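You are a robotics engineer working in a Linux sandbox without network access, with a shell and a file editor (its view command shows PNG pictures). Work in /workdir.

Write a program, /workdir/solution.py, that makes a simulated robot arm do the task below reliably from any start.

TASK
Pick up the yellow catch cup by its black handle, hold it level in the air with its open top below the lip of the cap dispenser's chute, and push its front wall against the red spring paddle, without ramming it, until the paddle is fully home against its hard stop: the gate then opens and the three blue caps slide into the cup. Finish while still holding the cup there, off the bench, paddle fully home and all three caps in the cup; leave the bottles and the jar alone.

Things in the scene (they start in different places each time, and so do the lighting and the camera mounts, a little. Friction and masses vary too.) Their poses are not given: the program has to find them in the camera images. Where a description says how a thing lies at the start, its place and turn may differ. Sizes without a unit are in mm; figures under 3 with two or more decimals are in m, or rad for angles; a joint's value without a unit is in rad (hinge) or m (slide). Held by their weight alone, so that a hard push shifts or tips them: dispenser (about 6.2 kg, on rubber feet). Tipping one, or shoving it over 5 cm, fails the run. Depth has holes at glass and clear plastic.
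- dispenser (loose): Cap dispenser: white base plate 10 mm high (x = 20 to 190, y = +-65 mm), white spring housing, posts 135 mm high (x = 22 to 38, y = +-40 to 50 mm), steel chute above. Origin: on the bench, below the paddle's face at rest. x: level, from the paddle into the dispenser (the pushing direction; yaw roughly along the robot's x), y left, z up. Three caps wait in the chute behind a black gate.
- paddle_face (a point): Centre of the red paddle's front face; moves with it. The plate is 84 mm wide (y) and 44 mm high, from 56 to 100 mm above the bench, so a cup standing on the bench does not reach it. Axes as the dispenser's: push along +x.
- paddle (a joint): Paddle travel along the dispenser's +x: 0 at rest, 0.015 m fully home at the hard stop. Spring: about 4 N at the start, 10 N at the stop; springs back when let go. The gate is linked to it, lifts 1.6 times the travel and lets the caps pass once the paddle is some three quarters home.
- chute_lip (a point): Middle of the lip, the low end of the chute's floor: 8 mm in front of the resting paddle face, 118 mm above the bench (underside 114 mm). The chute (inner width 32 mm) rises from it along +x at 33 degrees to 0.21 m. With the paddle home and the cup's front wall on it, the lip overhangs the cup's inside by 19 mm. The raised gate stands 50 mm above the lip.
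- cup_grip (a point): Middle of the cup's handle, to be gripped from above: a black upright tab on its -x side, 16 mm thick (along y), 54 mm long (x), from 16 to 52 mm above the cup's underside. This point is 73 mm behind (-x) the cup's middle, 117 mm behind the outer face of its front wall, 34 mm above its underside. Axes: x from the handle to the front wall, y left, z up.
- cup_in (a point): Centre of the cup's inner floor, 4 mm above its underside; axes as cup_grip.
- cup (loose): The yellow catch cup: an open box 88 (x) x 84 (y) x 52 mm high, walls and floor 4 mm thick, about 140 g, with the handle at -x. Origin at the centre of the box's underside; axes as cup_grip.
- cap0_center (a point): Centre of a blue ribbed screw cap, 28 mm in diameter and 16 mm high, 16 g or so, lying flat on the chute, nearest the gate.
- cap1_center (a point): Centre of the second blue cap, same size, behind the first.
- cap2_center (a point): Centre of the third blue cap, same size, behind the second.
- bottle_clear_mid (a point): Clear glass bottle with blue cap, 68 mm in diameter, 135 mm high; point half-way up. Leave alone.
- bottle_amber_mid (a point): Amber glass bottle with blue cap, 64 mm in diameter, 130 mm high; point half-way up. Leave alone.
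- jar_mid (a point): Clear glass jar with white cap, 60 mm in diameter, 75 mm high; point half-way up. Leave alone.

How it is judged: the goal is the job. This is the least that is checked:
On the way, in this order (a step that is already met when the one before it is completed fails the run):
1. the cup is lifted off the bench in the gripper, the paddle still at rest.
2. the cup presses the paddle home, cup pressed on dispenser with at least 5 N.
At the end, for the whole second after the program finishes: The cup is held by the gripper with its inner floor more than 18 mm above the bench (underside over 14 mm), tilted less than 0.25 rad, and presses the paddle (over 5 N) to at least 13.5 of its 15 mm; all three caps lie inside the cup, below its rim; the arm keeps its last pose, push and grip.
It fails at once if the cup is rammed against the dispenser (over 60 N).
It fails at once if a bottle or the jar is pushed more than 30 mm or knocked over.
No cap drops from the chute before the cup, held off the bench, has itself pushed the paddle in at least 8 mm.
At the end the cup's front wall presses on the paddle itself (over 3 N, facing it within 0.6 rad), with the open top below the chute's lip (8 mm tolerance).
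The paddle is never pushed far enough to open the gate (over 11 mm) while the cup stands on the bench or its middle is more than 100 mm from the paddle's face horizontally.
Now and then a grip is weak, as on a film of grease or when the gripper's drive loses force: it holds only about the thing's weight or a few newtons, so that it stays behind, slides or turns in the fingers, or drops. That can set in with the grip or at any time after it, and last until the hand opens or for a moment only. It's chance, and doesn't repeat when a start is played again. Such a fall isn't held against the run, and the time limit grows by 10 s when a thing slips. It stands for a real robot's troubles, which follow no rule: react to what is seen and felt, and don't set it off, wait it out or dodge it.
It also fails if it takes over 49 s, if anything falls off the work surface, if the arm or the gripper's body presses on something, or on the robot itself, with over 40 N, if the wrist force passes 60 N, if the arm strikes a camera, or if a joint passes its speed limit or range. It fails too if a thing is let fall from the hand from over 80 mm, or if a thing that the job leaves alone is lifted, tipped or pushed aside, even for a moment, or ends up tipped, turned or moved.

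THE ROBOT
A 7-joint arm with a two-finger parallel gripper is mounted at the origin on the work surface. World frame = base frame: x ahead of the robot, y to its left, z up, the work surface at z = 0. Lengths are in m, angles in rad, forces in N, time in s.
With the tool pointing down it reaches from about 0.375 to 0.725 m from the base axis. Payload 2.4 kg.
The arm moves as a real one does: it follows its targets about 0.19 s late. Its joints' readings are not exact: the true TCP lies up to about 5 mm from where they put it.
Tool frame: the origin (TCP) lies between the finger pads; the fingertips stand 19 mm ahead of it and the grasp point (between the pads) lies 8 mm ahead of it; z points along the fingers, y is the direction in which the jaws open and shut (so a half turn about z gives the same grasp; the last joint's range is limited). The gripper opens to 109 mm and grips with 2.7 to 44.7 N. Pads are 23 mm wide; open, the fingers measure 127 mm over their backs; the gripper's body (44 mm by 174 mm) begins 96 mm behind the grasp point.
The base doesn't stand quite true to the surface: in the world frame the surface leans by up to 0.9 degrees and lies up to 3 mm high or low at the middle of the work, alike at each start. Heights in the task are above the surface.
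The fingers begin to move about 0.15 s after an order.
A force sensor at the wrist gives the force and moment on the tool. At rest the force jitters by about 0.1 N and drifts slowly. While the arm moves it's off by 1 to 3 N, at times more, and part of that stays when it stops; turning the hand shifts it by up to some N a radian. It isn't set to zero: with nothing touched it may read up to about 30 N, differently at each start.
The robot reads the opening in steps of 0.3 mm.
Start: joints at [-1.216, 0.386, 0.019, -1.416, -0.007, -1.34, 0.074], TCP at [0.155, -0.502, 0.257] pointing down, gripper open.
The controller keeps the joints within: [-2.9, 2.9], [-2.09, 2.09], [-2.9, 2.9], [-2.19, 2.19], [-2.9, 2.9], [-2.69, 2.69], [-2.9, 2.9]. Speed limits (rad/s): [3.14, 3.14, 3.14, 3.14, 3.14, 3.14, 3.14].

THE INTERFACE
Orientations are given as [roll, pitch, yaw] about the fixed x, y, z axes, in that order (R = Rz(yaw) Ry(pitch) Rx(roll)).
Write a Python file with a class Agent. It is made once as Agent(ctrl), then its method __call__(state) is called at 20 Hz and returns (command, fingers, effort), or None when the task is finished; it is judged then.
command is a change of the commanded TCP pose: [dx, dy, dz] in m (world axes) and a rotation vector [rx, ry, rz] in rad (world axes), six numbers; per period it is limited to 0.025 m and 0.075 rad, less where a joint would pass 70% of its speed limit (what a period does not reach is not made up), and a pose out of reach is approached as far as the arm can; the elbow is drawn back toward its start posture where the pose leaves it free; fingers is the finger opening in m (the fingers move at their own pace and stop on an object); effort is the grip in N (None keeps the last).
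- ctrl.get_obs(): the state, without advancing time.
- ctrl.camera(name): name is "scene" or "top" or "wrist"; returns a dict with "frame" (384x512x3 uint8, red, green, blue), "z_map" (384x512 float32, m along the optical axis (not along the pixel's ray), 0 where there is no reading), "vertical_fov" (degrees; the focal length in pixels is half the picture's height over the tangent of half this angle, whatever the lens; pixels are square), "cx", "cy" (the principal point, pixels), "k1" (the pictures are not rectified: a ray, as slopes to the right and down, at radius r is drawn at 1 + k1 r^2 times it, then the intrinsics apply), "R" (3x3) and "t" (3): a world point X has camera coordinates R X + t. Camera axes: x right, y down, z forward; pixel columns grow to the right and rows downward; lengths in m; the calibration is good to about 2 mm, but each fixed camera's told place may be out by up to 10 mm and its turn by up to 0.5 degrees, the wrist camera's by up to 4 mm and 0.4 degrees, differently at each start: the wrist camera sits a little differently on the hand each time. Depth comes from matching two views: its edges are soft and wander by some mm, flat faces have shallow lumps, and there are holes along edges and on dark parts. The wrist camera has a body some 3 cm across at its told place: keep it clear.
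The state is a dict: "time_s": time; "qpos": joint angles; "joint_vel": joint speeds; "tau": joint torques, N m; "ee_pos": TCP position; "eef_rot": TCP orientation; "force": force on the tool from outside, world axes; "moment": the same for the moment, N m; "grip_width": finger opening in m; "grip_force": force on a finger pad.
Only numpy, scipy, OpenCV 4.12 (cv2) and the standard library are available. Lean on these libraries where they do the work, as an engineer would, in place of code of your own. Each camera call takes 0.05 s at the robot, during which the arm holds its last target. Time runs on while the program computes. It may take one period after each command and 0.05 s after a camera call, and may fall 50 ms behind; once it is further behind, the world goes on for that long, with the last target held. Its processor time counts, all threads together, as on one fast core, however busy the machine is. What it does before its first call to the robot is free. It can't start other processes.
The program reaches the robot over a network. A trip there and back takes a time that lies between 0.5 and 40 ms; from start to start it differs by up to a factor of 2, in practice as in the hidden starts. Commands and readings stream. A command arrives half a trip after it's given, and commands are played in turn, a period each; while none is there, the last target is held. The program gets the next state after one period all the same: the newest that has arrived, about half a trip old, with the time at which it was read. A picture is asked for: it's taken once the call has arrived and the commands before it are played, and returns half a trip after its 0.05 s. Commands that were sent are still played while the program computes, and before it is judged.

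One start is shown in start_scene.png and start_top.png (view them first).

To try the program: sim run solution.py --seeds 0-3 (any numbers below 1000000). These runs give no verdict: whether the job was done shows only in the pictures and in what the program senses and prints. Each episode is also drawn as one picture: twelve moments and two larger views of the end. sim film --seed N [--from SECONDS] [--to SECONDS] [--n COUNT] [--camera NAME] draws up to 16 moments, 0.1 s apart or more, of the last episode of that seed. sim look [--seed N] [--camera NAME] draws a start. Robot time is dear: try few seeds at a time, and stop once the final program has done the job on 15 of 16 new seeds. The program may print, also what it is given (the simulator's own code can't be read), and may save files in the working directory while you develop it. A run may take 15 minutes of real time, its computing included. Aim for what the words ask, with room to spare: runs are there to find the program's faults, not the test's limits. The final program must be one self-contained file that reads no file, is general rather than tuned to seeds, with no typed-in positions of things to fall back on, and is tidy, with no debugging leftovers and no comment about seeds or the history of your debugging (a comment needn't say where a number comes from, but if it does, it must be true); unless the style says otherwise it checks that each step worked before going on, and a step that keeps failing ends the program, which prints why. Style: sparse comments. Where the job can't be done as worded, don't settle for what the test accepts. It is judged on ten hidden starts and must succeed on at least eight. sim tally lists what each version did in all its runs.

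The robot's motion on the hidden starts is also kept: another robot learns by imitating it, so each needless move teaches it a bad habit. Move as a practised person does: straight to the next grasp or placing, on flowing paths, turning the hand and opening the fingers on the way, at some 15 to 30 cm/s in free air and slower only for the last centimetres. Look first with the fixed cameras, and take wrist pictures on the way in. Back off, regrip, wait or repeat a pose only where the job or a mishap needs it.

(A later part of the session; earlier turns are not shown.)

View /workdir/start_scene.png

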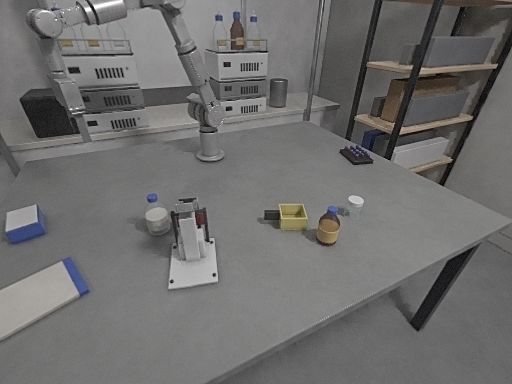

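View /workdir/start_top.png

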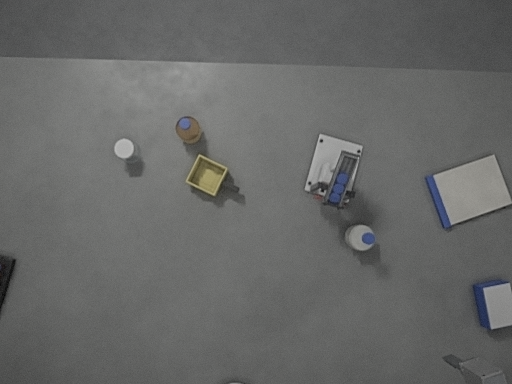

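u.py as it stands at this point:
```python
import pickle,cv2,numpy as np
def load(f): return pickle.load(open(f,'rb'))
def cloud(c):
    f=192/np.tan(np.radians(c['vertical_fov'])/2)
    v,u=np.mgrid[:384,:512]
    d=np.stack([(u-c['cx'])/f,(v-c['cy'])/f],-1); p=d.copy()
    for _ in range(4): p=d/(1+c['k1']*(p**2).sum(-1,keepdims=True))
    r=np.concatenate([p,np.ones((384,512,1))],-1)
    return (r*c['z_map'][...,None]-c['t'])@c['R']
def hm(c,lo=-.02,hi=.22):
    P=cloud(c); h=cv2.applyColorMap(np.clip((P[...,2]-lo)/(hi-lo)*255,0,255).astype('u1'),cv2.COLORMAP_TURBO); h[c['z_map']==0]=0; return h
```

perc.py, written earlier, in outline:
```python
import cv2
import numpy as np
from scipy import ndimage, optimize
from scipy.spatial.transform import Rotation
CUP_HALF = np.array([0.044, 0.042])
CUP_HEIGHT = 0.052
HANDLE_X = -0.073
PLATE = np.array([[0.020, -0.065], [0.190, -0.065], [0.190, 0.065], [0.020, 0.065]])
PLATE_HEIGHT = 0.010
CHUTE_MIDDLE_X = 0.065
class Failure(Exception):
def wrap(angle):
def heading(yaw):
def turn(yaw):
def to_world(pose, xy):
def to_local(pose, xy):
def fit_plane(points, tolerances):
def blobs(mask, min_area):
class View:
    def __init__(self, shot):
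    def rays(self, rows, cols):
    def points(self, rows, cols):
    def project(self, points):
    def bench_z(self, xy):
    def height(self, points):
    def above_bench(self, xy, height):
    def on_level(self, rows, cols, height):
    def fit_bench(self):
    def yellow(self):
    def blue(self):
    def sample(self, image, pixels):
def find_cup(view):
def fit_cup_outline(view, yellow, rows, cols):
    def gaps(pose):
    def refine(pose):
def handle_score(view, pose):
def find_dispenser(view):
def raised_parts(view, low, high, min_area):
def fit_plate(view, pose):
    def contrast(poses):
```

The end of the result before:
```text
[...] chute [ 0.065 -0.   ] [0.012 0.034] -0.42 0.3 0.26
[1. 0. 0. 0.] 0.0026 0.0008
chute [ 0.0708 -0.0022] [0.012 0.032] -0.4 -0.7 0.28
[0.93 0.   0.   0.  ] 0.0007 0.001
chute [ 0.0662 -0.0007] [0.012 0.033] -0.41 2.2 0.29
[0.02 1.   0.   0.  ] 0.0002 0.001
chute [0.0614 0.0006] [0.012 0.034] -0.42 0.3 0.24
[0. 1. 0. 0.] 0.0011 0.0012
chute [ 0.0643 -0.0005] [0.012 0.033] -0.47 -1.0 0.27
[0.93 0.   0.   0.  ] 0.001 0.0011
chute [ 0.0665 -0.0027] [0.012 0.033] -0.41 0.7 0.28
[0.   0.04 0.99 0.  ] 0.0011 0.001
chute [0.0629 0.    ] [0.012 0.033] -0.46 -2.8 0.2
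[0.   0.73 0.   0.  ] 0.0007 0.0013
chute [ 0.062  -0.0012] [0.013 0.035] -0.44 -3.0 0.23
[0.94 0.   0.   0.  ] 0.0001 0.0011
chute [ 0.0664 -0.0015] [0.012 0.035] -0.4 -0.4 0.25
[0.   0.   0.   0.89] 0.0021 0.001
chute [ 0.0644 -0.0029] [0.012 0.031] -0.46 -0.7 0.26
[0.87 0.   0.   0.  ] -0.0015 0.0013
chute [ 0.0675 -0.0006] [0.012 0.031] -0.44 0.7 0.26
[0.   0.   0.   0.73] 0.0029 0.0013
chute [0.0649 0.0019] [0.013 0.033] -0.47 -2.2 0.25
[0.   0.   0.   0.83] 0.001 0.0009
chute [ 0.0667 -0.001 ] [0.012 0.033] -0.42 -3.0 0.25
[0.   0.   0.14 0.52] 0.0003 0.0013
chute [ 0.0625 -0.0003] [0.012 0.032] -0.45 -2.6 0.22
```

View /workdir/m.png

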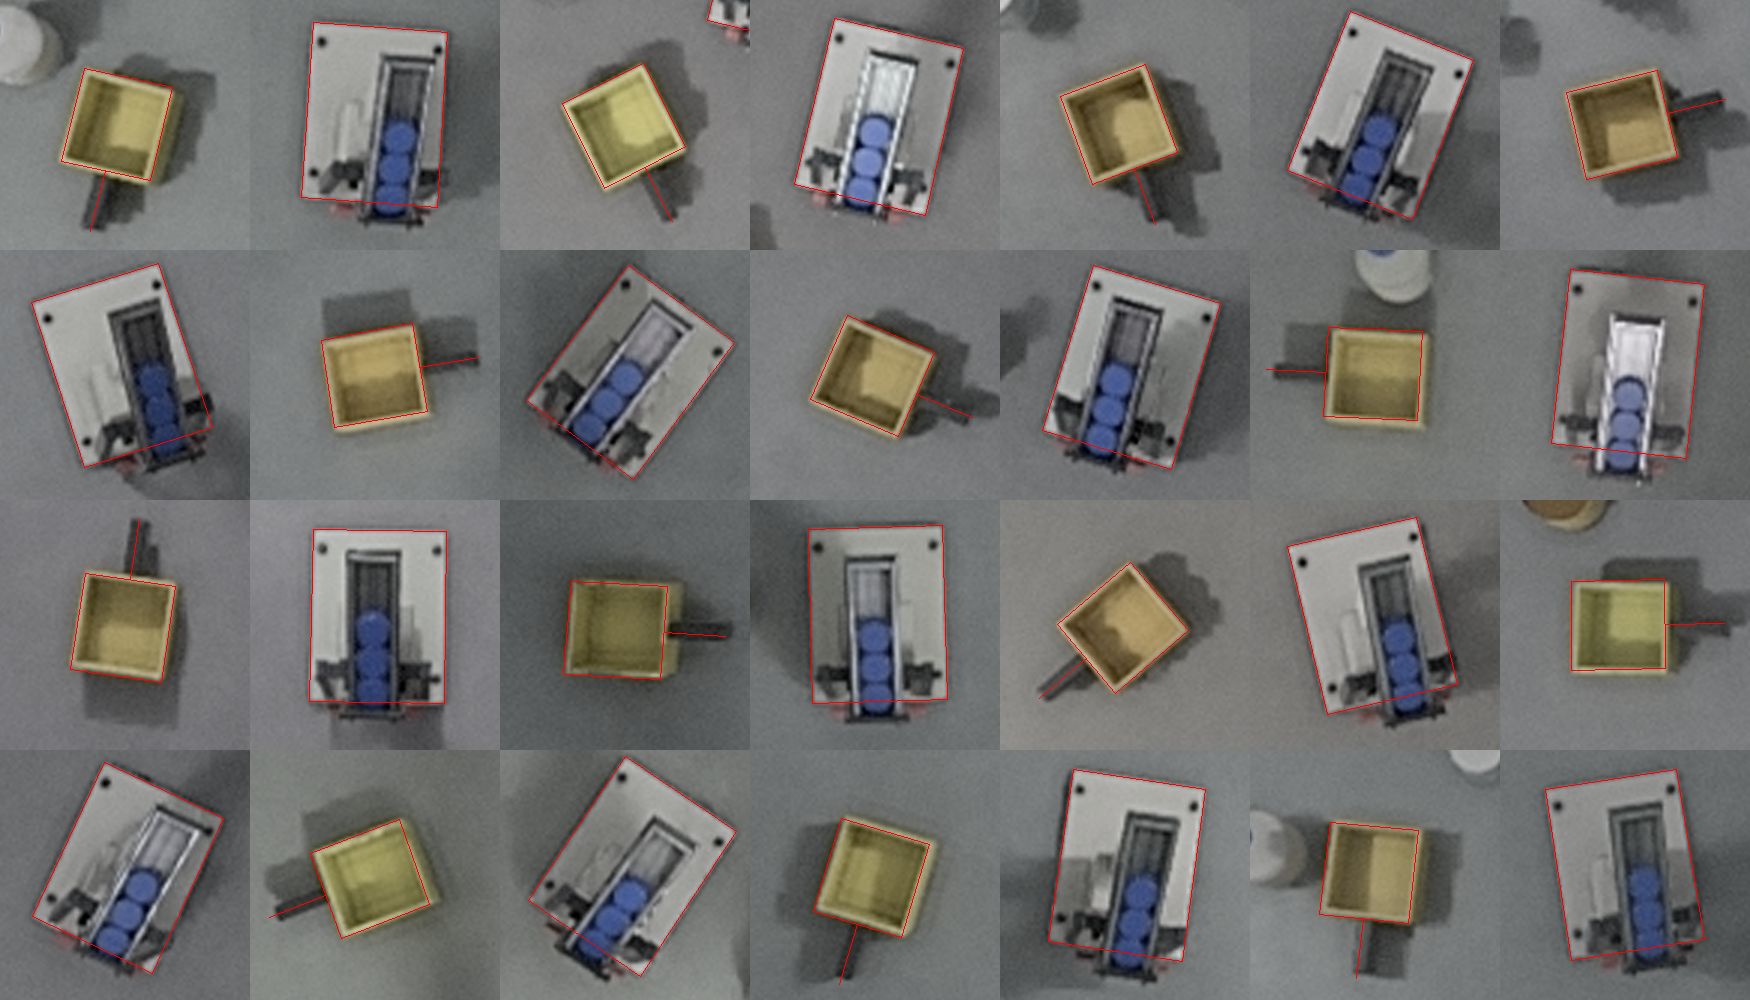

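```bash
cd /workdir; cat > exp_body.py <<'E'
import pickle,time
View.debug=False
class Agent:
    def __init__(s,ctrl):
        s.c=ctrl; s.g=s.run(); s.log=[]; s.pics=[]; s.w=.055; s.tag=''
    def __call__(s,st):
        s.st=st
        r=next(s.g,None)
        s.log.append((st,s.p.copy(),s.tag))
        if r is None:
            fn='/workdir/data/e_%d.pkl'%time.time_ns(); pickle.dump((s.log,s.pics),open(fn,'wb')); print(fn)
        return r
    def step(s,p):
        d=p-s.p; s.p=np.array(p,float); return np.r_[d[:3],0,0,d[3]],s.w,44.
    def pic(s,n='wrist'):
        c=s.c.camera(n); s.pics.append((s.tag,n,c,s.st,s.c.get_obs())); return View(c)
    def go(s,p,T,polar=False,pics=()):
        a=s.p.copy(); p=np.array(p,float); n=int(T*20)
        for i in range(1,n+1):
            u=i/n; u=u*u*(3-2*u); q=a+(p-a)*u
            if polar:
                r=np.hypot(*a[:2])*(1-u)+np.hypot(*p[:2])*u; q[:2]=r*heading(np.arctan2(a[1],a[0])*(1-u)+np.arctan2(p[1],p[0])*u)
            yield s.step(q)
            if any(i==int(k*n) for k in pics): s.pic()
    def run(s):
        s.p=np.r_[s.st['ee_pos'],s.st['eef_rot'][2]]
        v=s.pic('top'); v.fit_bench(); c=find_cup(v); d=find_dispenser(v); print(c,d,v.bench)
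        g=to_world(c,[-.07,0]); az=np.arctan2(g[1],g[0]); yaw=az+wrap(c[2]-az)
        s.tag='arc'; yield from s.go([*g,.24,yaw],4,True,(.4,.5,.6,.8))
        s.tag='limit'
        yield from s.go([*g,.24,az+np.sign(yaw-az)*3.2],1); yield from s.go(s.p,1)
        yield from s.go([*g,.24,yaw],1); yield from s.go(s.p,.6)
        s.p=np.r_[s.st['ee_pos'],az+wrap(s.st['eef_rot'][2]-az)]
        s.tag='down'; yield from s.go([*g,.13,yaw],1.2,pics=(.5,)); yield from s.go(s.p,.5)
        w=s.pic(); w.fit_bench(); c2=find_cup(w); print(c2,w.bench,w.bench_z(g)); g=to_world(c2,[-.07,0]); z=w.bench_z(g)
        yield from s.go([*g,z+.042,az+wrap(c2[2]-az)],1.2); yield from s.go(s.p,.4); s.pic()
        s.tag='close'; s.w=0; yield from s.go(s.p,1.2); s.pic()
        s.tag='lift'; yield from s.go(s.p+[0,0,.05,0],.8); yield from s.go(s.p,.4); s.pic()
        d[:2]+=c2[:2]-c[:2]
        s.tag='carry'; yield from s.go([*to_world(d,[-.114-.06,0]),s.p[2],d[2]],3.5,pics=(.5,.8)); yield from s.go(s.p,.5); s.pic()
        s.tag='near'; yield from s.go([*to_world(d,[-.114-.025,0]),s.p[2],d[2]],.8); yield from s.go(s.p,.5); s.pic(); s.pic('top'); s.pic('scene')
        f0=s.st['force']; h=heading(d[2]); s.tag='push'
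        for i in range(120):
            f=-(s.st['force']-f0)[:2]@h
            if f>17: break
            yield s.step(s.p+np.r_[h*.0005,0,0])
            if i%25==24: s.pic()
        s.tag='hold'
        for i in range(4):
            yield from s.go(s.p,.3); s.pic()
E
cat perc.py exp_body.py > exp.py; sim run exp.py --seeds 7
```

```text
seed 7: ran (27.27 s)
  peaks (forces smoothed over 0.04 s; joint_speed as a share of its limit): {'wrist_N': 22.1, 'joint_speed': 0.33}
  printed:
    [0.43965658 0.12111804 3.03761931] [ 0.64324246 -0.00418328  0.01470833] [-1.49920092e-03  9.77311579e-03  9.84515212e-05]
    [0.44368361 0.12284266 3.03471889] [0.00094032 0.01013064 0.0063099 ] 0.007942190873911565
    /workdir/data/e_1799221495329194747.pkl
seed 7 drawn, picture: /workdir/pics/film_15_7.png
1 run
```

```bash
cd /workdir; mv data/e_*.pkl data/exp7.pkl; python3 - <<'E'
from u import *
from perc import *
np.set_printoptions(linewidth=200,suppress=True,precision=3)
log,pics=load('data/exp7.pkl')
I=[]
for tag,n,c,st,st2 in pics:
    im=c['frame'][...,::-1].copy(); cv2.putText(im,f"{tag} {st['time_s']:.2f} {st2['time_s']:.2f}",(5,20),0,.6,(0,255,0)); I.append(im)
I=I[1:]+[I[0]*0]*4
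cv2.imwrite('m.png',np.vstack([np.hstack(I[i*4:i*4+4]) for i in range(min(6,len(I)//4))]))
for i,(st,p,tag) in enumerate(log):
    if i%6==0 or tag in('push','close') and i%2==0: print(tag,round(st['time_s'],2),p,((st['ee_pos']-p[:3])*1000).round(1),np.array([wrap(st['eef_rot'][0]-np.pi),st['eef_rot'][1],wrap(st['eef_rot'][2]-p[3])]),st['qpos'][[2,6]],(st['force']-log[0][0]['force']).round(1),(st['moment']-log[0][0]['moment']).round(2),round(st['grip_width'],4),round(st['grip_force'],1))
E
```

View /workdir/m.png

View /workdir/pics/film_15_7.png

```text
arc 0.0 [ 0.156 -0.5    0.256 -1.27 ] [-0.3 -0.1  0. ] [ 0.003  0.005 -0.002] [0.022 0.075] [0. 0. 0.] [0. 0. 0.] 0.1089 0.0
arc 0.35 [ 0.171 -0.494  0.256 -1.179] [-14.5  -5.4   0.8] [ 0.001  0.003 -0.078] [0.024 0.065] [ 0.1  0.3 -0.4] [ 0.    0.03 -0.01] 0.0931 0.0
arc 0.65 [ 0.207 -0.48   0.255 -0.968] [-28.  -13.3   2.3] [ 0.001 -0.001 -0.165] [ 0.053 -0.005] [-1.  -0.6 -1.3] [ 0.01 -0.   -0.02] 0.0561 0.0
arc 0.95 [ 0.257 -0.456  0.254 -0.658] [-38.7 -22.    2.5] [ 0.    -0.001 -0.24 ] [ 0.107 -0.14 ] [-0.8 -0.1  0.9] [ 0.01  0.02 -0.05] 0.0551 0.0
arc 1.25 [ 0.315 -0.417  0.252 -0.272] [-44.6 -32.4   2.7] [ 0.    -0.001 -0.299] [ 0.178 -0.331] [-0.2  0.  -0.7] [ 0.01  0.01 -0.06] 0.0551 0.0
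arc 1.55 [ 0.375 -0.365  0.251  0.168] [-45.3 -43.6   2.9] [ 0.    -0.001 -0.34 ] [ 0.259 -0.566] [-0.1 -2.   1.4] [ 0.04  0.01 -0.05] 0.0551 0.0
arc 1.91 [ 0.429 -0.299  0.249  0.641] [-36.8 -50.5   2.9] [-0.003 -0.002 -0.344] [ 0.343 -0.843] [ 1.1  0.3 -1.8] [ 0.05 -0.01 -0.01] 0.0551 0.0
arc 2.26 [ 0.472 -0.223  0.247  1.125] [-24.  -49.8   2.9] [-0.004 -0.005 -0.347] [ 0.431 -1.118] [-0.3  2.  -0.9] [ 0.15 -0.15  0.03] 0.0551 0.0
arc 2.56 [ 0.502 -0.143  0.245  1.598] [-21.5 -64.8   2.9] [-0.003  0.    -0.429] [ 0.488 -1.349] [-2.2 -0.7  1.3] [0.03 0.03 0.1 ] 0.0551 0.0
arc 2.91 [ 0.518 -0.065  0.244  2.038] [-11.4 -63.1   2.7] [-0.     0.001 -0.417] [ 0.551 -1.62 ] [-2.1 -0.7 -1.3] [0.01 0.03 0.14] 0.0551 0.0
arc 3.21 [0.522 0.004 0.242 2.424] [ -1.2 -54.3   2.7] [-0.004  0.002 -0.374] [ 0.6   -1.881] [ 0.6 -2.3 -0.4] [0.01 0.03 0.19] 0.0551 0.0
arc 3.57 [0.519 0.06  0.241 2.733] [  3.7 -35.1   2.4] [-0.003  0.002 -0.272] [ 0.633 -2.138] [-0.4  1.7 -0.3] [0.01 0.03 0.2 ] 0.0551 0.0
arc 3.87 [0.513 0.097 0.24  2.944] [  5.2 -28.8   2.2] [-0.002  0.003 -0.236] [ 0.637 -2.299] [-1.  -0.6  0.2] [-0.    0.02  0.21] 0.0551 0.0
arc 4.17 [0.509 0.114 0.24  3.036] [  2.6 -11.8   1.6] [-0.001  0.003 -0.141] [ 0.618 -2.425] [-1.3 -1.5  0.2] [0.   0.04 0.21] 0.0551 0.0
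limit 4.47 [0.509 0.114 0.24  3.097] [-0.5 -2.3  1.4] [ 0.001  0.001 -0.138] [ 0.571 -2.486] [ 0.5 -0.3 -0.4] [0.01 0.01 0.21] 0.0551 0.0
limit 4.77 [0.509 0.114 0.24  3.257] [-0.4 -2.3  2.2] [ 0.     0.002 -0.208] [ 0.529 -2.59 ] [-0.9  0.1 -0. ] [-0.01  0.02  0.2 ] 0.0551 0.0
limit 5.07 [0.509 0.114 0.24  3.397] [-0.4 -1.7  2.4] [-0.     0.002 -0.187] [ 0.526 -2.751] [-0.9 -0.2 -0.3] [-0.01  0.02  0.19] 0.0551 0.0
limit 5.37 [0.509 0.114 0.24  3.42 ] [ 0.5 -1.2  2.6] [-0.001  0.003 -0.098] [ 0.574 -2.847] [-0.3 -0.9 -0.2] [-0.01  0.03  0.18] 0.0551 0.0
limit 5.67 [0.509 0.114 0.24  3.42 ] [-0.1 -1.8  1.9] [ 0.     0.001 -0.082] [ 0.589 -2.859] [-0.1 -0.6 -0.3] [0.   0.03 0.18] 0.0551 0.0
limit 5.97 [0.509 0.114 0.24  3.42 ] [-0.2 -2.   1.5] [ 0.     0.001 -0.082] [ 0.59  -2.859] [-0.1 -0.3  0.2] [0.01 0.02 0.17] 0.0551 0.0
limit 6.27 [0.509 0.114 0.24  3.417] [-0.3 -2.   1.3] [ 0.     0.    -0.079] [ 0.59  -2.859] [-0.1 -0.5  0.3] [-0.01  0.02  0.19] 0.0551 0.0
limit 6.57 [0.509 0.114 0.24  3.312] [-0.1 -2.5  1.1] [0.001 0.    0.003] [ 0.587 -2.837] [-0.2 -0.4  0.3] [-0.02  0.01  0.2 ] 0.0551 0.0
limit 6.87 [0.509 0.114 0.24  3.145] [-1.5 -3.1  0.1] [ 0.002 -0.003  0.045] [ 0.561 -2.72 ] [-0.5 -0.4  0.3] [0.   0.02 0.2 ] 0.0551 0.0
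limit 7.17 [0.509 0.114 0.24  3.04 ] [-1.5 -3.1  0. ] [ 0.002 -0.003 -0.01 ] [ 0.498 -2.581] [-0.4 -0.5 -0. ] [-0.    0.03  0.21] 0.0551 0.0
limit 7.47 [0.509 0.114 0.24  3.038] [-0.7 -2.4  0.8] [ 0.001 -0.001 -0.078] [ 0.434 -2.531] [-0.1 -0.6  0. ] [0.01 0.03 0.2 ] 0.0551 0.0
limit 7.77 [0.509 0.114 0.24  3.038] [-0.4 -2.   1.2] [ 0.    -0.    -0.082] [ 0.388 -2.541] [-0.3 -0.4  0.3] [-0.    0.03  0.21] 0.0551 0.0
down 8.07 [0.509 0.112 0.229 2.965] [ 0.1 -0.1 11.6] [-0.     0.    -0.008] [ 0.347 -2.555] [-0.2 -0.5  0.1] [-0.01  0.01  0.2 ] 0.0551 0.0
down 8.37 [0.509 0.113 0.193 2.991] [ 0.8 -0.2 28.4] [-0.001  0.001 -0.02 ] [ 0.309 -2.576] [ 0.5 -0.9 -1.7] [-0.    0.01  0.22] 0.0551 0.0
down 8.72 [0.509 0.113 0.153 3.021] [ 0.1  0.4 28.3] [-0.001 -0.    -0.02 ] [ 0.273 -2.605] [ 0.1 -1.  -0.7] [-0.01  0.02  0.21] 0.0551 0.0
down 9.02 [0.509 0.114 0.131 3.037] [ 0.3  1.5 15.8] [-0.002  0.    -0.009] [ 0.247 -2.628] [-0.2  0.2  0.1] [-0.    0.03  0.2 ] 0.0551 0.0
down 9.32 [0.509 0.114 0.13  3.038] [0.3 0.1 1.3] [0.    0.001 0.   ] [ 0.223 -2.643] [-0.5 -0.7 -0.3] [-0.01  0.03  0.2 ] 0.0551 0.0
down 9.62 [0.509 0.114 0.13  3.038] [-0.7 -0.2  0.1] [ 0.001 -0.001  0.001] [ 0.205 -2.651] [-0.4  0.2  0.4] [0.01 0.03 0.2 ] 0.0551 0.0
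down 9.97 [0.51  0.114 0.114 3.037] [-0.6 -0.3 13.4] [ 0.    -0.     0.001] [ 0.19  -2.657] [ 0.1 -0.8  0.6] [0.   0.02 0.21] 0.0551 0.0
down 10.27 [0.512 0.115 0.085 3.036] [-0.5 -0.2 22.1] [-0.001  0.001  0.001] [ 0.173 -2.658] [-0.1 -0.1  0.3] [0.   0.02 0.2 ] 0.0551 0.0
down 10.57 [0.513 0.115 0.059 3.035] [-0.9 -0.2 19.4] [-0.001 -0.     0.001] [ 0.155 -2.656] [-0.4 -0.6  1.1] [-0.01  0.03  0.2 ] 0.0551 0.0
down 10.87 [0.513 0.115 0.05  3.035] [-0.2 -0.2  6. ] [ 0.    -0.     0.001] [ 0.139 -2.656] [-0.4 -0.5  0.1] [0.   0.03 0.21] 0.0551 0.0
down 11.17 [0.513 0.115 0.05  3.035] [ 0.  -0.1  0.4] [0. 0. 0.] [ 0.128 -2.661] [-0.4 -0.5  0.2] [-0.    0.03  0.21] 0.0551 0.0
close 11.27 [0.513 0.115 0.05  3.035] [-0.2 -0.2  0.1] [ 0. -0.  0.] [ 0.125 -2.663] [-0.3 -0.6  0.3] [-0.01  0.02  0.22] 0.0551 0.0
close 11.43 [0.513 0.115 0.05  3.035] [-0.7 -0.2 -0.2] [ 0.001 -0.001  0.001] [ 0.121 -2.665] [ 0.  -0.8  0.1] [-0.01  0.02  0.22] 0.0551 0.0
close 11.53 [0.513 0.115 0.05  3.035] [-0.9 -0.3 -0.3] [ 0.001 -0.002  0.   ] [ 0.119 -2.667] [ 0.2 -0.9 -0.2] [-0.01  0.01  0.22] 0.0518 0.0
close 11.62 [0.513 0.115 0.05  3.035] [-0.9 -0.3 -0.3] [ 0.001 -0.002  0.   ] [ 0.117 -2.668] [ 0.5 -1.1  0.3] [-0.01  0.    0.22] 0.039 0.0
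close 11.72 [0.513 0.115 0.05  3.035] [-0.5 -0.2 -0.2] [ 0.    -0.001  0.   ] [ 0.114 -2.67 ] [-0.1 -1.2 -0.2] [-0.01  0.    0.22] 0.0247 0.0
close 11.82 [0.513 0.115 0.05  3.035] [0.3 0.2 0. ] [-0.001  0.001  0.005] [ 0.112 -2.676] [-0.2 -0.7 -0.8] [0.01 0.   0.22] 0.0158 43.7
close 11.93 [0.513 0.115 0.05  3.035] [ 0.1  0.1 -0.1] [-0.     0.001  0.003] [ 0.11  -2.675] [-0.3 -0.2 -0.2] [0.05 0.05 0.2 ] 0.0158 43.7
close 12.03 [0.513 0.115 0.05  3.035] [ 0.1  0.1 -0. ] [-0.     0.     0.002] [ 0.107 -2.676] [-0.2 -0.3 -0.3] [0.05 0.02 0.2 ] 0.0158 43.7
close 12.12 [0.513 0.115 0.05  3.035] [ 0.1  0.  -0. ] [-0.     0.     0.001] [ 0.105 -2.677] [-0.4 -0.7 -0.3] [0.04 0.02 0.21] 0.0158 43.7
close 12.22 [0.513 0.115 0.05  3.035] [ 0.1  0.  -0. ] [-0.     0.     0.001] [ 0.103 -2.678] [-0.4 -0.5 -0.9] [0.03 0.   0.22] 0.0158 43.7
close 12.32 [0.513 0.115 0.05  3.035] [0.1 0.  0. ] [-0.     0.     0.001] [ 0.101 -2.679] [-0.3 -0.5 -0.9] [0.   0.   0.21] 0.0158 43.7
close 12.43 [0.513 0.115 0.05  3.035] [0.1 0.  0. ] [-0.     0.     0.001] [ 0.099 -2.68 ] [-0.3 -0.6 -1. ] [0.01 0.   0.21] 0.0158 43.7
lift 12.78 [0.513 0.115 0.062 3.035] [ -0.2  -0.1 -11.2] [ 0.001 -0.001  0.   ] [ 0.094 -2.684] [-0.2 -0.5 -1.4] [ 0.01 -0.07  0.2 ] 0.0158 43.7
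lift 13.07 [0.513 0.115 0.088 3.035] [ -0.2  -0.1 -21.1] [ 0.001 -0.002  0.   ] [ 0.092 -2.689] [-0.2 -0.9 -1. ] [-0.01 -0.06  0.2 ] 0.0158 43.7
lift 13.38 [0.513 0.115 0.1   3.035] [ 0.3  0.  -7.4] [-0.  0.  0.] [ 0.091 -2.695] [-0.4 -1.5 -1.1] [-0.   -0.05  0.2 ] 0.0158 43.7
lift 13.68 [0.513 0.115 0.1   3.035] [-0.  -0.  -0.4] [ 0. -0.  0.] [ 0.088 -2.698] [-0.2 -0.9 -1.3] [-0.01 -0.05  0.21] 0.0158 43.7
carry 14.03 [0.513 0.114 0.1   2.991] [0.5 1.6 0.1] [-0.    -0.     0.041] [ 0.083 -2.697] [-0.1 -0.6 -1.7] [-0.01 -0.07  0.2 ] 0.0158 43.7
carry 14.33 [0.511 0.107 0.1   2.834] [1.8 4.9 0.5] [-0.     0.     0.123] [ 0.06  -2.641] [-0.5 -0.7 -1.5] [-0.01 -0.06  0.21] 0.0158 43.7
carry 14.63 [0.507 0.098 0.1   2.587] [3.8 8.  1.8] [-0.002  0.003  0.193] [ 0.009 -2.503] [-0.7 -0.1 -2.2] [-0.01 -0.04  0.21] 0.0158 43.7
carry 14.93 [0.503 0.085 0.1   2.271] [ 5.6 10.5  3.4] [-0.006  0.005  0.246] [-0.06  -2.296] [-1.1  0.2  1. ] [-0.02 -0.03  0.21] 0.0158 43.7
carry 15.23 [0.498 0.071 0.1   1.909] [ 6.  11.9  3.4] [-0.007  0.002  0.281] [-0.137 -2.036] [ 0.3 -0.6 -1.4] [-0.04 -0.    0.19] 0.0158 43.7
carry 15.53 [0.493 0.055 0.1   1.525] [ 6.2 12.7  3.3] [-0.007 -0.     0.298] [-0.219 -1.742] [-1.8 -0.4 -2. ] [-0.05  0.02  0.16] 0.0158 43.7
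carry 15.88 [0.488 0.04  0.1   1.14 ] [ 4.9 12.3  3.2] [-0.003 -0.003  0.288] [-0.299 -1.424] [-0.7  0.6 -0.9] [-0.03  0.05  0.12] 0.0158 43.7
carry 16.18 [0.483 0.025 0.1   0.779] [ 4.8 12.   3.1] [-0.001 -0.004  0.28 ] [-0.368 -1.125] [-0.2  0.  -1. ] [-0.02  0.05  0.07] 0.0158 43.7
carry 16.48 [0.479 0.013 0.1   0.463] [ 4.6 10.7  3. ] [-0.001 -0.005  0.244] [-0.425 -0.838] [ 0.1 -0.4 -0.1] [-0.01  0.07  0.03] 0.0158 43.7
carry 16.83 [0.476 0.003 0.1   0.215] [3.5 7.5 3. ] [ 0.001 -0.005  0.16 ] [-0.468 -0.559] [-0.4  0.6 -1.2] [ 0.01  0.09 -0.  ] 0.0158 43.7
carry 17.13 [ 0.474 -0.003  0.1    0.059] [2.6 7.1 2.8] [ 0.002 -0.003  0.121] [-0.482 -0.387] [-0.6  0.7 -0.8] [ 0.02  0.1  -0.02] 0.0158 43.7
carry 17.43 [ 0.473 -0.005  0.1    0.015] [1.  2.5 1.2] [0.001 0.    0.028] [-0.477 -0.259] [-0.5 -0.2 -0.9] [ 0.02  0.08 -0.04] 0.0158 43.7
carry 17.73 [ 0.473 -0.005  0.1    0.015] [0.2 0.5 0.3] [0.    0.    0.003] [-0.442 -0.214] [-0.3  0.3 -1.2] [ 0.03  0.07 -0.04] 0.0158 43.7
near 18.09 [ 0.477 -0.005  0.1    0.015] [-3.1 -0.1  0.1] [0.    0.    0.001] [-0.4   -0.186] [-0.5  0.6 -1.1] [ 0.04  0.09 -0.03] 0.0158 43.7
near 18.39 [ 0.494 -0.005  0.1    0.015] [-14.   -0.3   1. ] [ 0.001 -0.001  0.   ] [-0.365 -0.165] [-0.8  0.4 -0.6] [ 0.03  0.09 -0.03] 0.0158 43.7
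near 18.69 [ 0.508 -0.005  0.1    0.015] [-9.7 -0.1  0.5] [ 0.    -0.001  0.   ] [-0.324 -0.142] [-0.6  0.5 -1.4] [ 0.03  0.08 -0.03] 0.0158 43.7
near 18.99 [ 0.508 -0.005  0.1    0.015] [-0.8 -0.1 -0.1] [-0.  0.  0.] [-0.29  -0.122] [-0.7  0.1 -1.7] [ 0.02  0.07 -0.02] 0.0158 43.7
push 19.29 [ 0.509 -0.004  0.1    0.015] [ 0.5  0.1 -0.5] [-0.001  0.     0.001] [-0.263 -0.106] [-0.   0.  -1.4] [ 0.03  0.05 -0.03] 0.0158 43.7
push 19.55 [ 0.51  -0.004  0.1    0.015] [-1.1 -0.   0. ] [-0. -0.  0.] [-0.249 -0.097] [-0.2  0.3 -1.6] [ 0.03  0.09 -0.04] 0.0158 43.7
push 19.65 [ 0.511 -0.004  0.1    0.015] [-1.8  0.   0. ] [-0.     0.     0.001] [-0.244 -0.094] [-0.8  0.5 -1.6] [ 0.04  0.09 -0.03] 0.0158 43.7
push 19.75 [ 0.512 -0.004  0.1    0.015] [-2.5 -0.1 -0.2] [-0.     0.001  0.   ] [-0.237 -0.09 ] [-0.4  0.3 -1.3] [ 0.05  0.08 -0.03] 0.0158 43.7
push 19.85 [ 0.513 -0.004  0.1    0.015] [-3.2 -0.2 -0.6] [-0.     0.002  0.   ] [-0.23  -0.086] [-0.3  0.3 -1.5] [ 0.04  0.08 -0.04] 0.0158 43.7
push 19.95 [ 0.514 -0.004  0.1    0.015] [-3.3 -0.2 -0.6] [-0.     0.002  0.   ] [-0.222 -0.082] [-0.8  0.2 -1. ] [ 0.02  0.08 -0.03] 0.0158 43.7
push 20.05 [ 0.515 -0.004  0.1    0.015] [-2.9 -0.1 -0.3] [-0.     0.001  0.   ] [-0.215 -0.077] [-0.2  0.2 -1. ] [ 0.04  0.07 -0.04] 0.0158 43.7
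push 20.15 [ 0.516 -0.004  0.1    0.015] [-2.6 -0.1 -0.2] [-0.     0.001  0.   ] [-0.208 -0.073] [-0.6  1.  -0.8] [ 0.05  0.08 -0.04] 0.0158 43.7
push 20.25 [ 0.517 -0.004  0.1    0.015] [-2.5 -0.1 -0.1] [-0.  0.  0.] [-0.201 -0.069] [-0.1  0.6 -1.3] [ 0.04  0.07 -0.04] 0.0158 43.7
push 20.35 [ 0.518 -0.004  0.1    0.015] [-2.3 -0.1  0. ] [-0.  0.  0.] [-0.194 -0.065] [-0.4  0.4 -1.5] [ 0.02  0.08 -0.02] 0.0158 43.7
push 20.45 [ 0.519 -0.004  0.1    0.015] [-2.3 -0.   0.1] [0. 0. 0.] [-0.187 -0.061] [-0.8 -0.1 -1.2] [ 0.04  0.09 -0.03] 0.0158 43.7
push 20.55 [ 0.52  -0.004  0.1    0.015] [-2.2 -0.   0.3] [ 0. -0.  0.] [-0.181 -0.058] [-0.7  0.  -1.2] [ 0.04  0.07 -0.04] 0.0158 43.7
push 20.65 [ 0.521 -0.004  0.1    0.015] [-2.2 -0.   0.4] [ 0.    -0.001  0.   ] [-0.174 -0.054] [-0.5  0.2 -1. ] [ 0.03  0.09 -0.03] 0.0158 43.7
push 20.8 [ 0.522 -0.004  0.1    0.015] [-1.6  0.   0.7] [ 0.    -0.001  0.   ] [-0.166 -0.049] [ 0.   0.4 -0.8] [ 0.03  0.07 -0.04] 0.0158 43.7
push 20.9 [ 0.523 -0.004  0.1    0.015] [-1.9 -0.   0.8] [ 0.    -0.001  0.   ] [-0.161 -0.047] [-0.6  0.7 -1.1] [ 0.04  0.08 -0.03] 0.0158 43.7
push 21.0 [ 0.524 -0.004  0.1    0.015] [-2.  0.  1.] [ 0.    -0.002  0.   ] [-0.156 -0.044] [-0.5  0.7 -1.1] [ 0.04  0.09 -0.03] 0.0158 43.7
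push 21.1 [ 0.525 -0.004  0.1    0.015] [-1.9  0.   1.3] [ 0.    -0.002  0.   ] [-0.151 -0.041] [-1.  -0.  -1.1] [ 0.04  0.1  -0.02] 0.0158 43.7
push 21.2 [ 0.526 -0.004  0.1    0.015] [-2.  0.  1.] [ 0.    -0.002  0.   ] [-0.146 -0.038] [-0.5 -0.3 -1. ] [ 0.03  0.09 -0.04] 0.0158 43.7
push 21.3 [ 0.527 -0.004  0.1    0.015] [-2.1 -0.   0.6] [ 0.    -0.001  0.   ] [-0.14  -0.035] [-0.5  0.2 -1.3] [ 0.04  0.08 -0.02] 0.0158 43.7
push 21.4 [ 0.528 -0.004  0.1    0.015] [-2.2 -0.   0.4] [ 0. -0.  0.] [-0.135 -0.032] [-0.5  0.1 -1.2] [ 0.03  0.08 -0.02] 0.0158 43.7
push 21.5 [ 0.529 -0.004  0.1    0.015] [-2.2 -0.   0.2] [-0. -0.  0.] [-0.131 -0.029] [-0.8  0.3 -0.9] [ 0.04  0.09 -0.03] 0.0158 43.7
push 21.6 [ 0.53  -0.004  0.1    0.015] [-2.2 -0.   0.1] [-0. -0.  0.] [-0.126 -0.027] [-0.7  0.2 -1.4] [ 0.04  0.08 -0.02] 0.0158 43.7
push 21.7 [ 0.531 -0.004  0.1    0.015] [-2.3 -0.   0.1] [-0.  0.  0.] [-0.121 -0.024] [-0.5 -0.2 -1.1] [ 0.03  0.08 -0.03] 0.0158 43.7
push 21.8 [ 0.532 -0.004  0.1    0.015] [-2.3 -0.1  0. ] [-0.  0.  0.] [-0.117 -0.022] [-0.4 -0.1 -1.2] [ 0.03  0.07 -0.04] 0.0158 43.7
push 21.9 [ 0.533 -0.004  0.1    0.015] [-2.2 -0.1  0.1] [0. 0. 0.] [-0.112 -0.019] [-0.3 -0.1 -0.9] [ 0.03  0.07 -0.03] 0.0158 43.7
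push 22.0 [ 0.534 -0.004  0.1    0.015] [-2.3 -0.   0. ] [-0.  0.  0.] [-0.108 -0.017] [-0.3  0.4 -1. ] [ 0.02  0.08 -0.04] 0.0158 43.7
push 22.15 [ 0.535 -0.004  0.1    0.015] [-3.  -0.2 -0.2] [-0.     0.003  0.001] [-0.103 -0.015] [-2.4  0.  -1. ] [0.03 0.5  0.03] 0.0158 43.7
push 22.25 [ 0.536 -0.004  0.1    0.015] [-3.8 -0.3 -0.3] [-0.     0.004  0.002] [-0.1   -0.014] [-4.1 -0.1 -0.2] [0.01 0.84 0.09] 0.0158 43.7
push 22.35 [ 0.537 -0.004  0.1    0.015] [-4.2 -0.3 -0.4] [-0.     0.005  0.002] [-0.096 -0.012] [-5.3 -0.   0.4] [0.01 1.06 0.13] 0.0158 43.7
push 22.45 [ 0.538 -0.004  0.1    0.015] [-4.1 -0.3 -0.5] [-0.     0.005  0.001] [-0.093 -0.01 ] [-5.3 -0.2 -0. ] [-0.01  1.17  0.13] 0.0158 43.7
push 22.55 [ 0.539 -0.004  0.1    0.015] [-4.2 -0.3 -0.4] [-0.     0.005  0.002] [-0.089 -0.008] [-6.2 -0.1  0.5] [-0.    1.21  0.14] 0.0158 43.7
push 22.65 [ 0.54  -0.004  0.1    0.015] [-4.3 -0.3 -0.4] [-0.     0.005  0.002] [-0.085 -0.006] [-6.2  0.2  0.4] [0.01 1.26 0.16] 0.0158 43.7
push 22.75 [ 0.541 -0.004  0.1    0.015] [-4.5 -0.4 -0.4] [-0.     0.006  0.002] [-0.082 -0.004] [-6.4 -0.1  0.4] [0.01 1.32 0.15] 0.0158 43.7
push 22.85 [ 0.542 -0.004  0.1    0.015] [-4.7 -0.4 -0.5] [-0.     0.006  0.002] [-0.079 -0.003] [-7.   0.2  0.6] [-0.01  1.38  0.17] 0.0158 43.7
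push 22.95 [ 0.543 -0.004  0.1    0.015] [-5.  -0.5 -0.6] [-0.     0.007  0.002] [-0.076 -0.001] [-7.7 -0.3  0.9] [0.   1.42 0.18] 0.0158 43.7
push 23.05 [ 0.544 -0.004  0.1    0.015] [-5.1 -0.5 -0.6] [-0.     0.007  0.002] [-0.072  0.   ] [-8.1 -0.4  0.6] [-0.    1.48  0.19] 0.0158 43.7
push 23.15 [ 0.545 -0.004  0.1    0.015] [-5.4 -0.5 -0.7] [-0.001  0.008  0.003] [-0.069  0.002] [-8.1  0.   0.9] [0.01 1.52 0.21] 0.0158 43.7
push 23.25 [ 0.546 -0.004  0.1    0.015] [-5.6 -0.5 -0.7] [-0.001  0.008  0.003] [-0.066  0.003] [-8.2 -0.3  0.8] [-0.01  1.57  0.21] 0.0158 43.7
push 23.41 [ 0.547 -0.004  0.1    0.015] [-5.3 -0.5 -0.8] [-0.001  0.009  0.003] [-0.062  0.005] [-8.9 -0.3  0.5] [-0.02  1.63  0.22] 0.0158 43.7
push 23.51 [ 0.548 -0.004  0.1    0.015] [-5.7 -0.5 -0.8] [-0.001  0.009  0.003] [-0.06   0.007] [-9.3 -0.2  0.2] [-0.01  1.68  0.22] 0.0158 43.7
push 23.61 [ 0.549 -0.004  0.1    0.015] [-6.  -0.5 -0.9] [-0.001  0.01   0.003] [-0.058  0.008] [-9.1 -0.2  0.6] [-0.01  1.71  0.22] 0.0158 43.7
push 23.71 [ 0.55  -0.004  0.1    0.015] [-6.8 -0.5 -1.3] [-0.     0.012  0.003] [-0.055  0.009] [-9.5 -0.3 -0.3] [-0.03  1.74  0.21] 0.0158 43.7
push 23.81 [ 0.551 -0.004  0.1    0.015] [-6.6 -0.5 -1.3] [-0.     0.011  0.003] [-0.053  0.01 ] [-8.6 -0.1 -1.3] [-0.    1.75  0.22] 0.0158 43.7
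push 23.91 [ 0.552 -0.004  0.1    0.015] [-6.9 -0.5 -1.4] [-0.     0.012  0.003] [-0.05   0.012] [-10.1  -0.4  -0.7] [-0.02  1.82  0.23] 0.0158 43.7
push 24.01 [ 0.553 -0.004  0.1    0.015] [-7.1 -0.5 -1.4] [-0.     0.012  0.003] [-0.048  0.013] [-10.8  -0.3  -0.4] [-0.03  1.88  0.23] 0.0158 43.7
push 24.11 [ 0.554 -0.004  0.1    0.015] [-7.3 -0.5 -1.4] [-0.     0.013  0.003] [-0.045  0.014] [-10.8  -0.1   0.3] [-0.01  1.92  0.22] 0.0158 43.7
push 24.21 [ 0.555 -0.004  0.1    0.015] [-7.4 -0.5 -1.4] [-0.     0.013  0.003] [-0.043  0.016] [-10.7   0.1   0.6] [-0.03  2.01  0.23] 0.0158 43.7
push 24.31 [ 0.556 -0.004  0.1    0.015] [-8.4 -0.5 -1.6] [-0.     0.016  0.003] [-0.041  0.017] [-13.    0.    1.6] [0.03 2.25 0.25] 0.0158 43.7
push 24.41 [ 0.557 -0.004  0.1    0.015] [-9.3 -0.6 -1.7] [-0.     0.018  0.   ] [-0.039  0.02 ] [-14.8  -0.1   1.8] [0.03 2.46 0.15] 0.0158 43.9
push 24.51 [ 0.558 -0.004  0.1    0.015] [-10.2  -0.6  -1.7] [ 0.     0.02  -0.001] [-0.037  0.022] [-16.9  -0.    3.1] [0.02 2.71 0.07] 0.0158 43.9
hold 24.71 [ 0.558 -0.004  0.1    0.015] [-10.   -0.6  -2. ] [ 0.     0.024 -0.003] [-0.033  0.025] [-19.7  -0.    4.6] [0.05 3.11 0.02] 0.0158 44.0
hold 25.06 [ 0.558 -0.004  0.1    0.015] [-10.   -0.6  -2.2] [ 0.     0.025 -0.003] [-0.028  0.028] [-20.1   0.2   5.2] [0.04 3.25 0.03] 0.0158 44.0
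hold 25.41 [ 0.558 -0.004  0.1    0.015] [-9.9 -0.7 -2.4] [ 0.     0.026 -0.003] [-0.024  0.03 ] [-20.4   0.    5.5] [0.06 3.4  0.03] 0.0158 44.0
hold 25.77 [ 0.558 -0.004  0.1    0.015] [-9.9 -0.7 -2.5] [ 0.     0.027 -0.003] [-0.021  0.032] [-21.2   0.    6. ] [0.07 3.52 0.03] 0.0158 44.0
```

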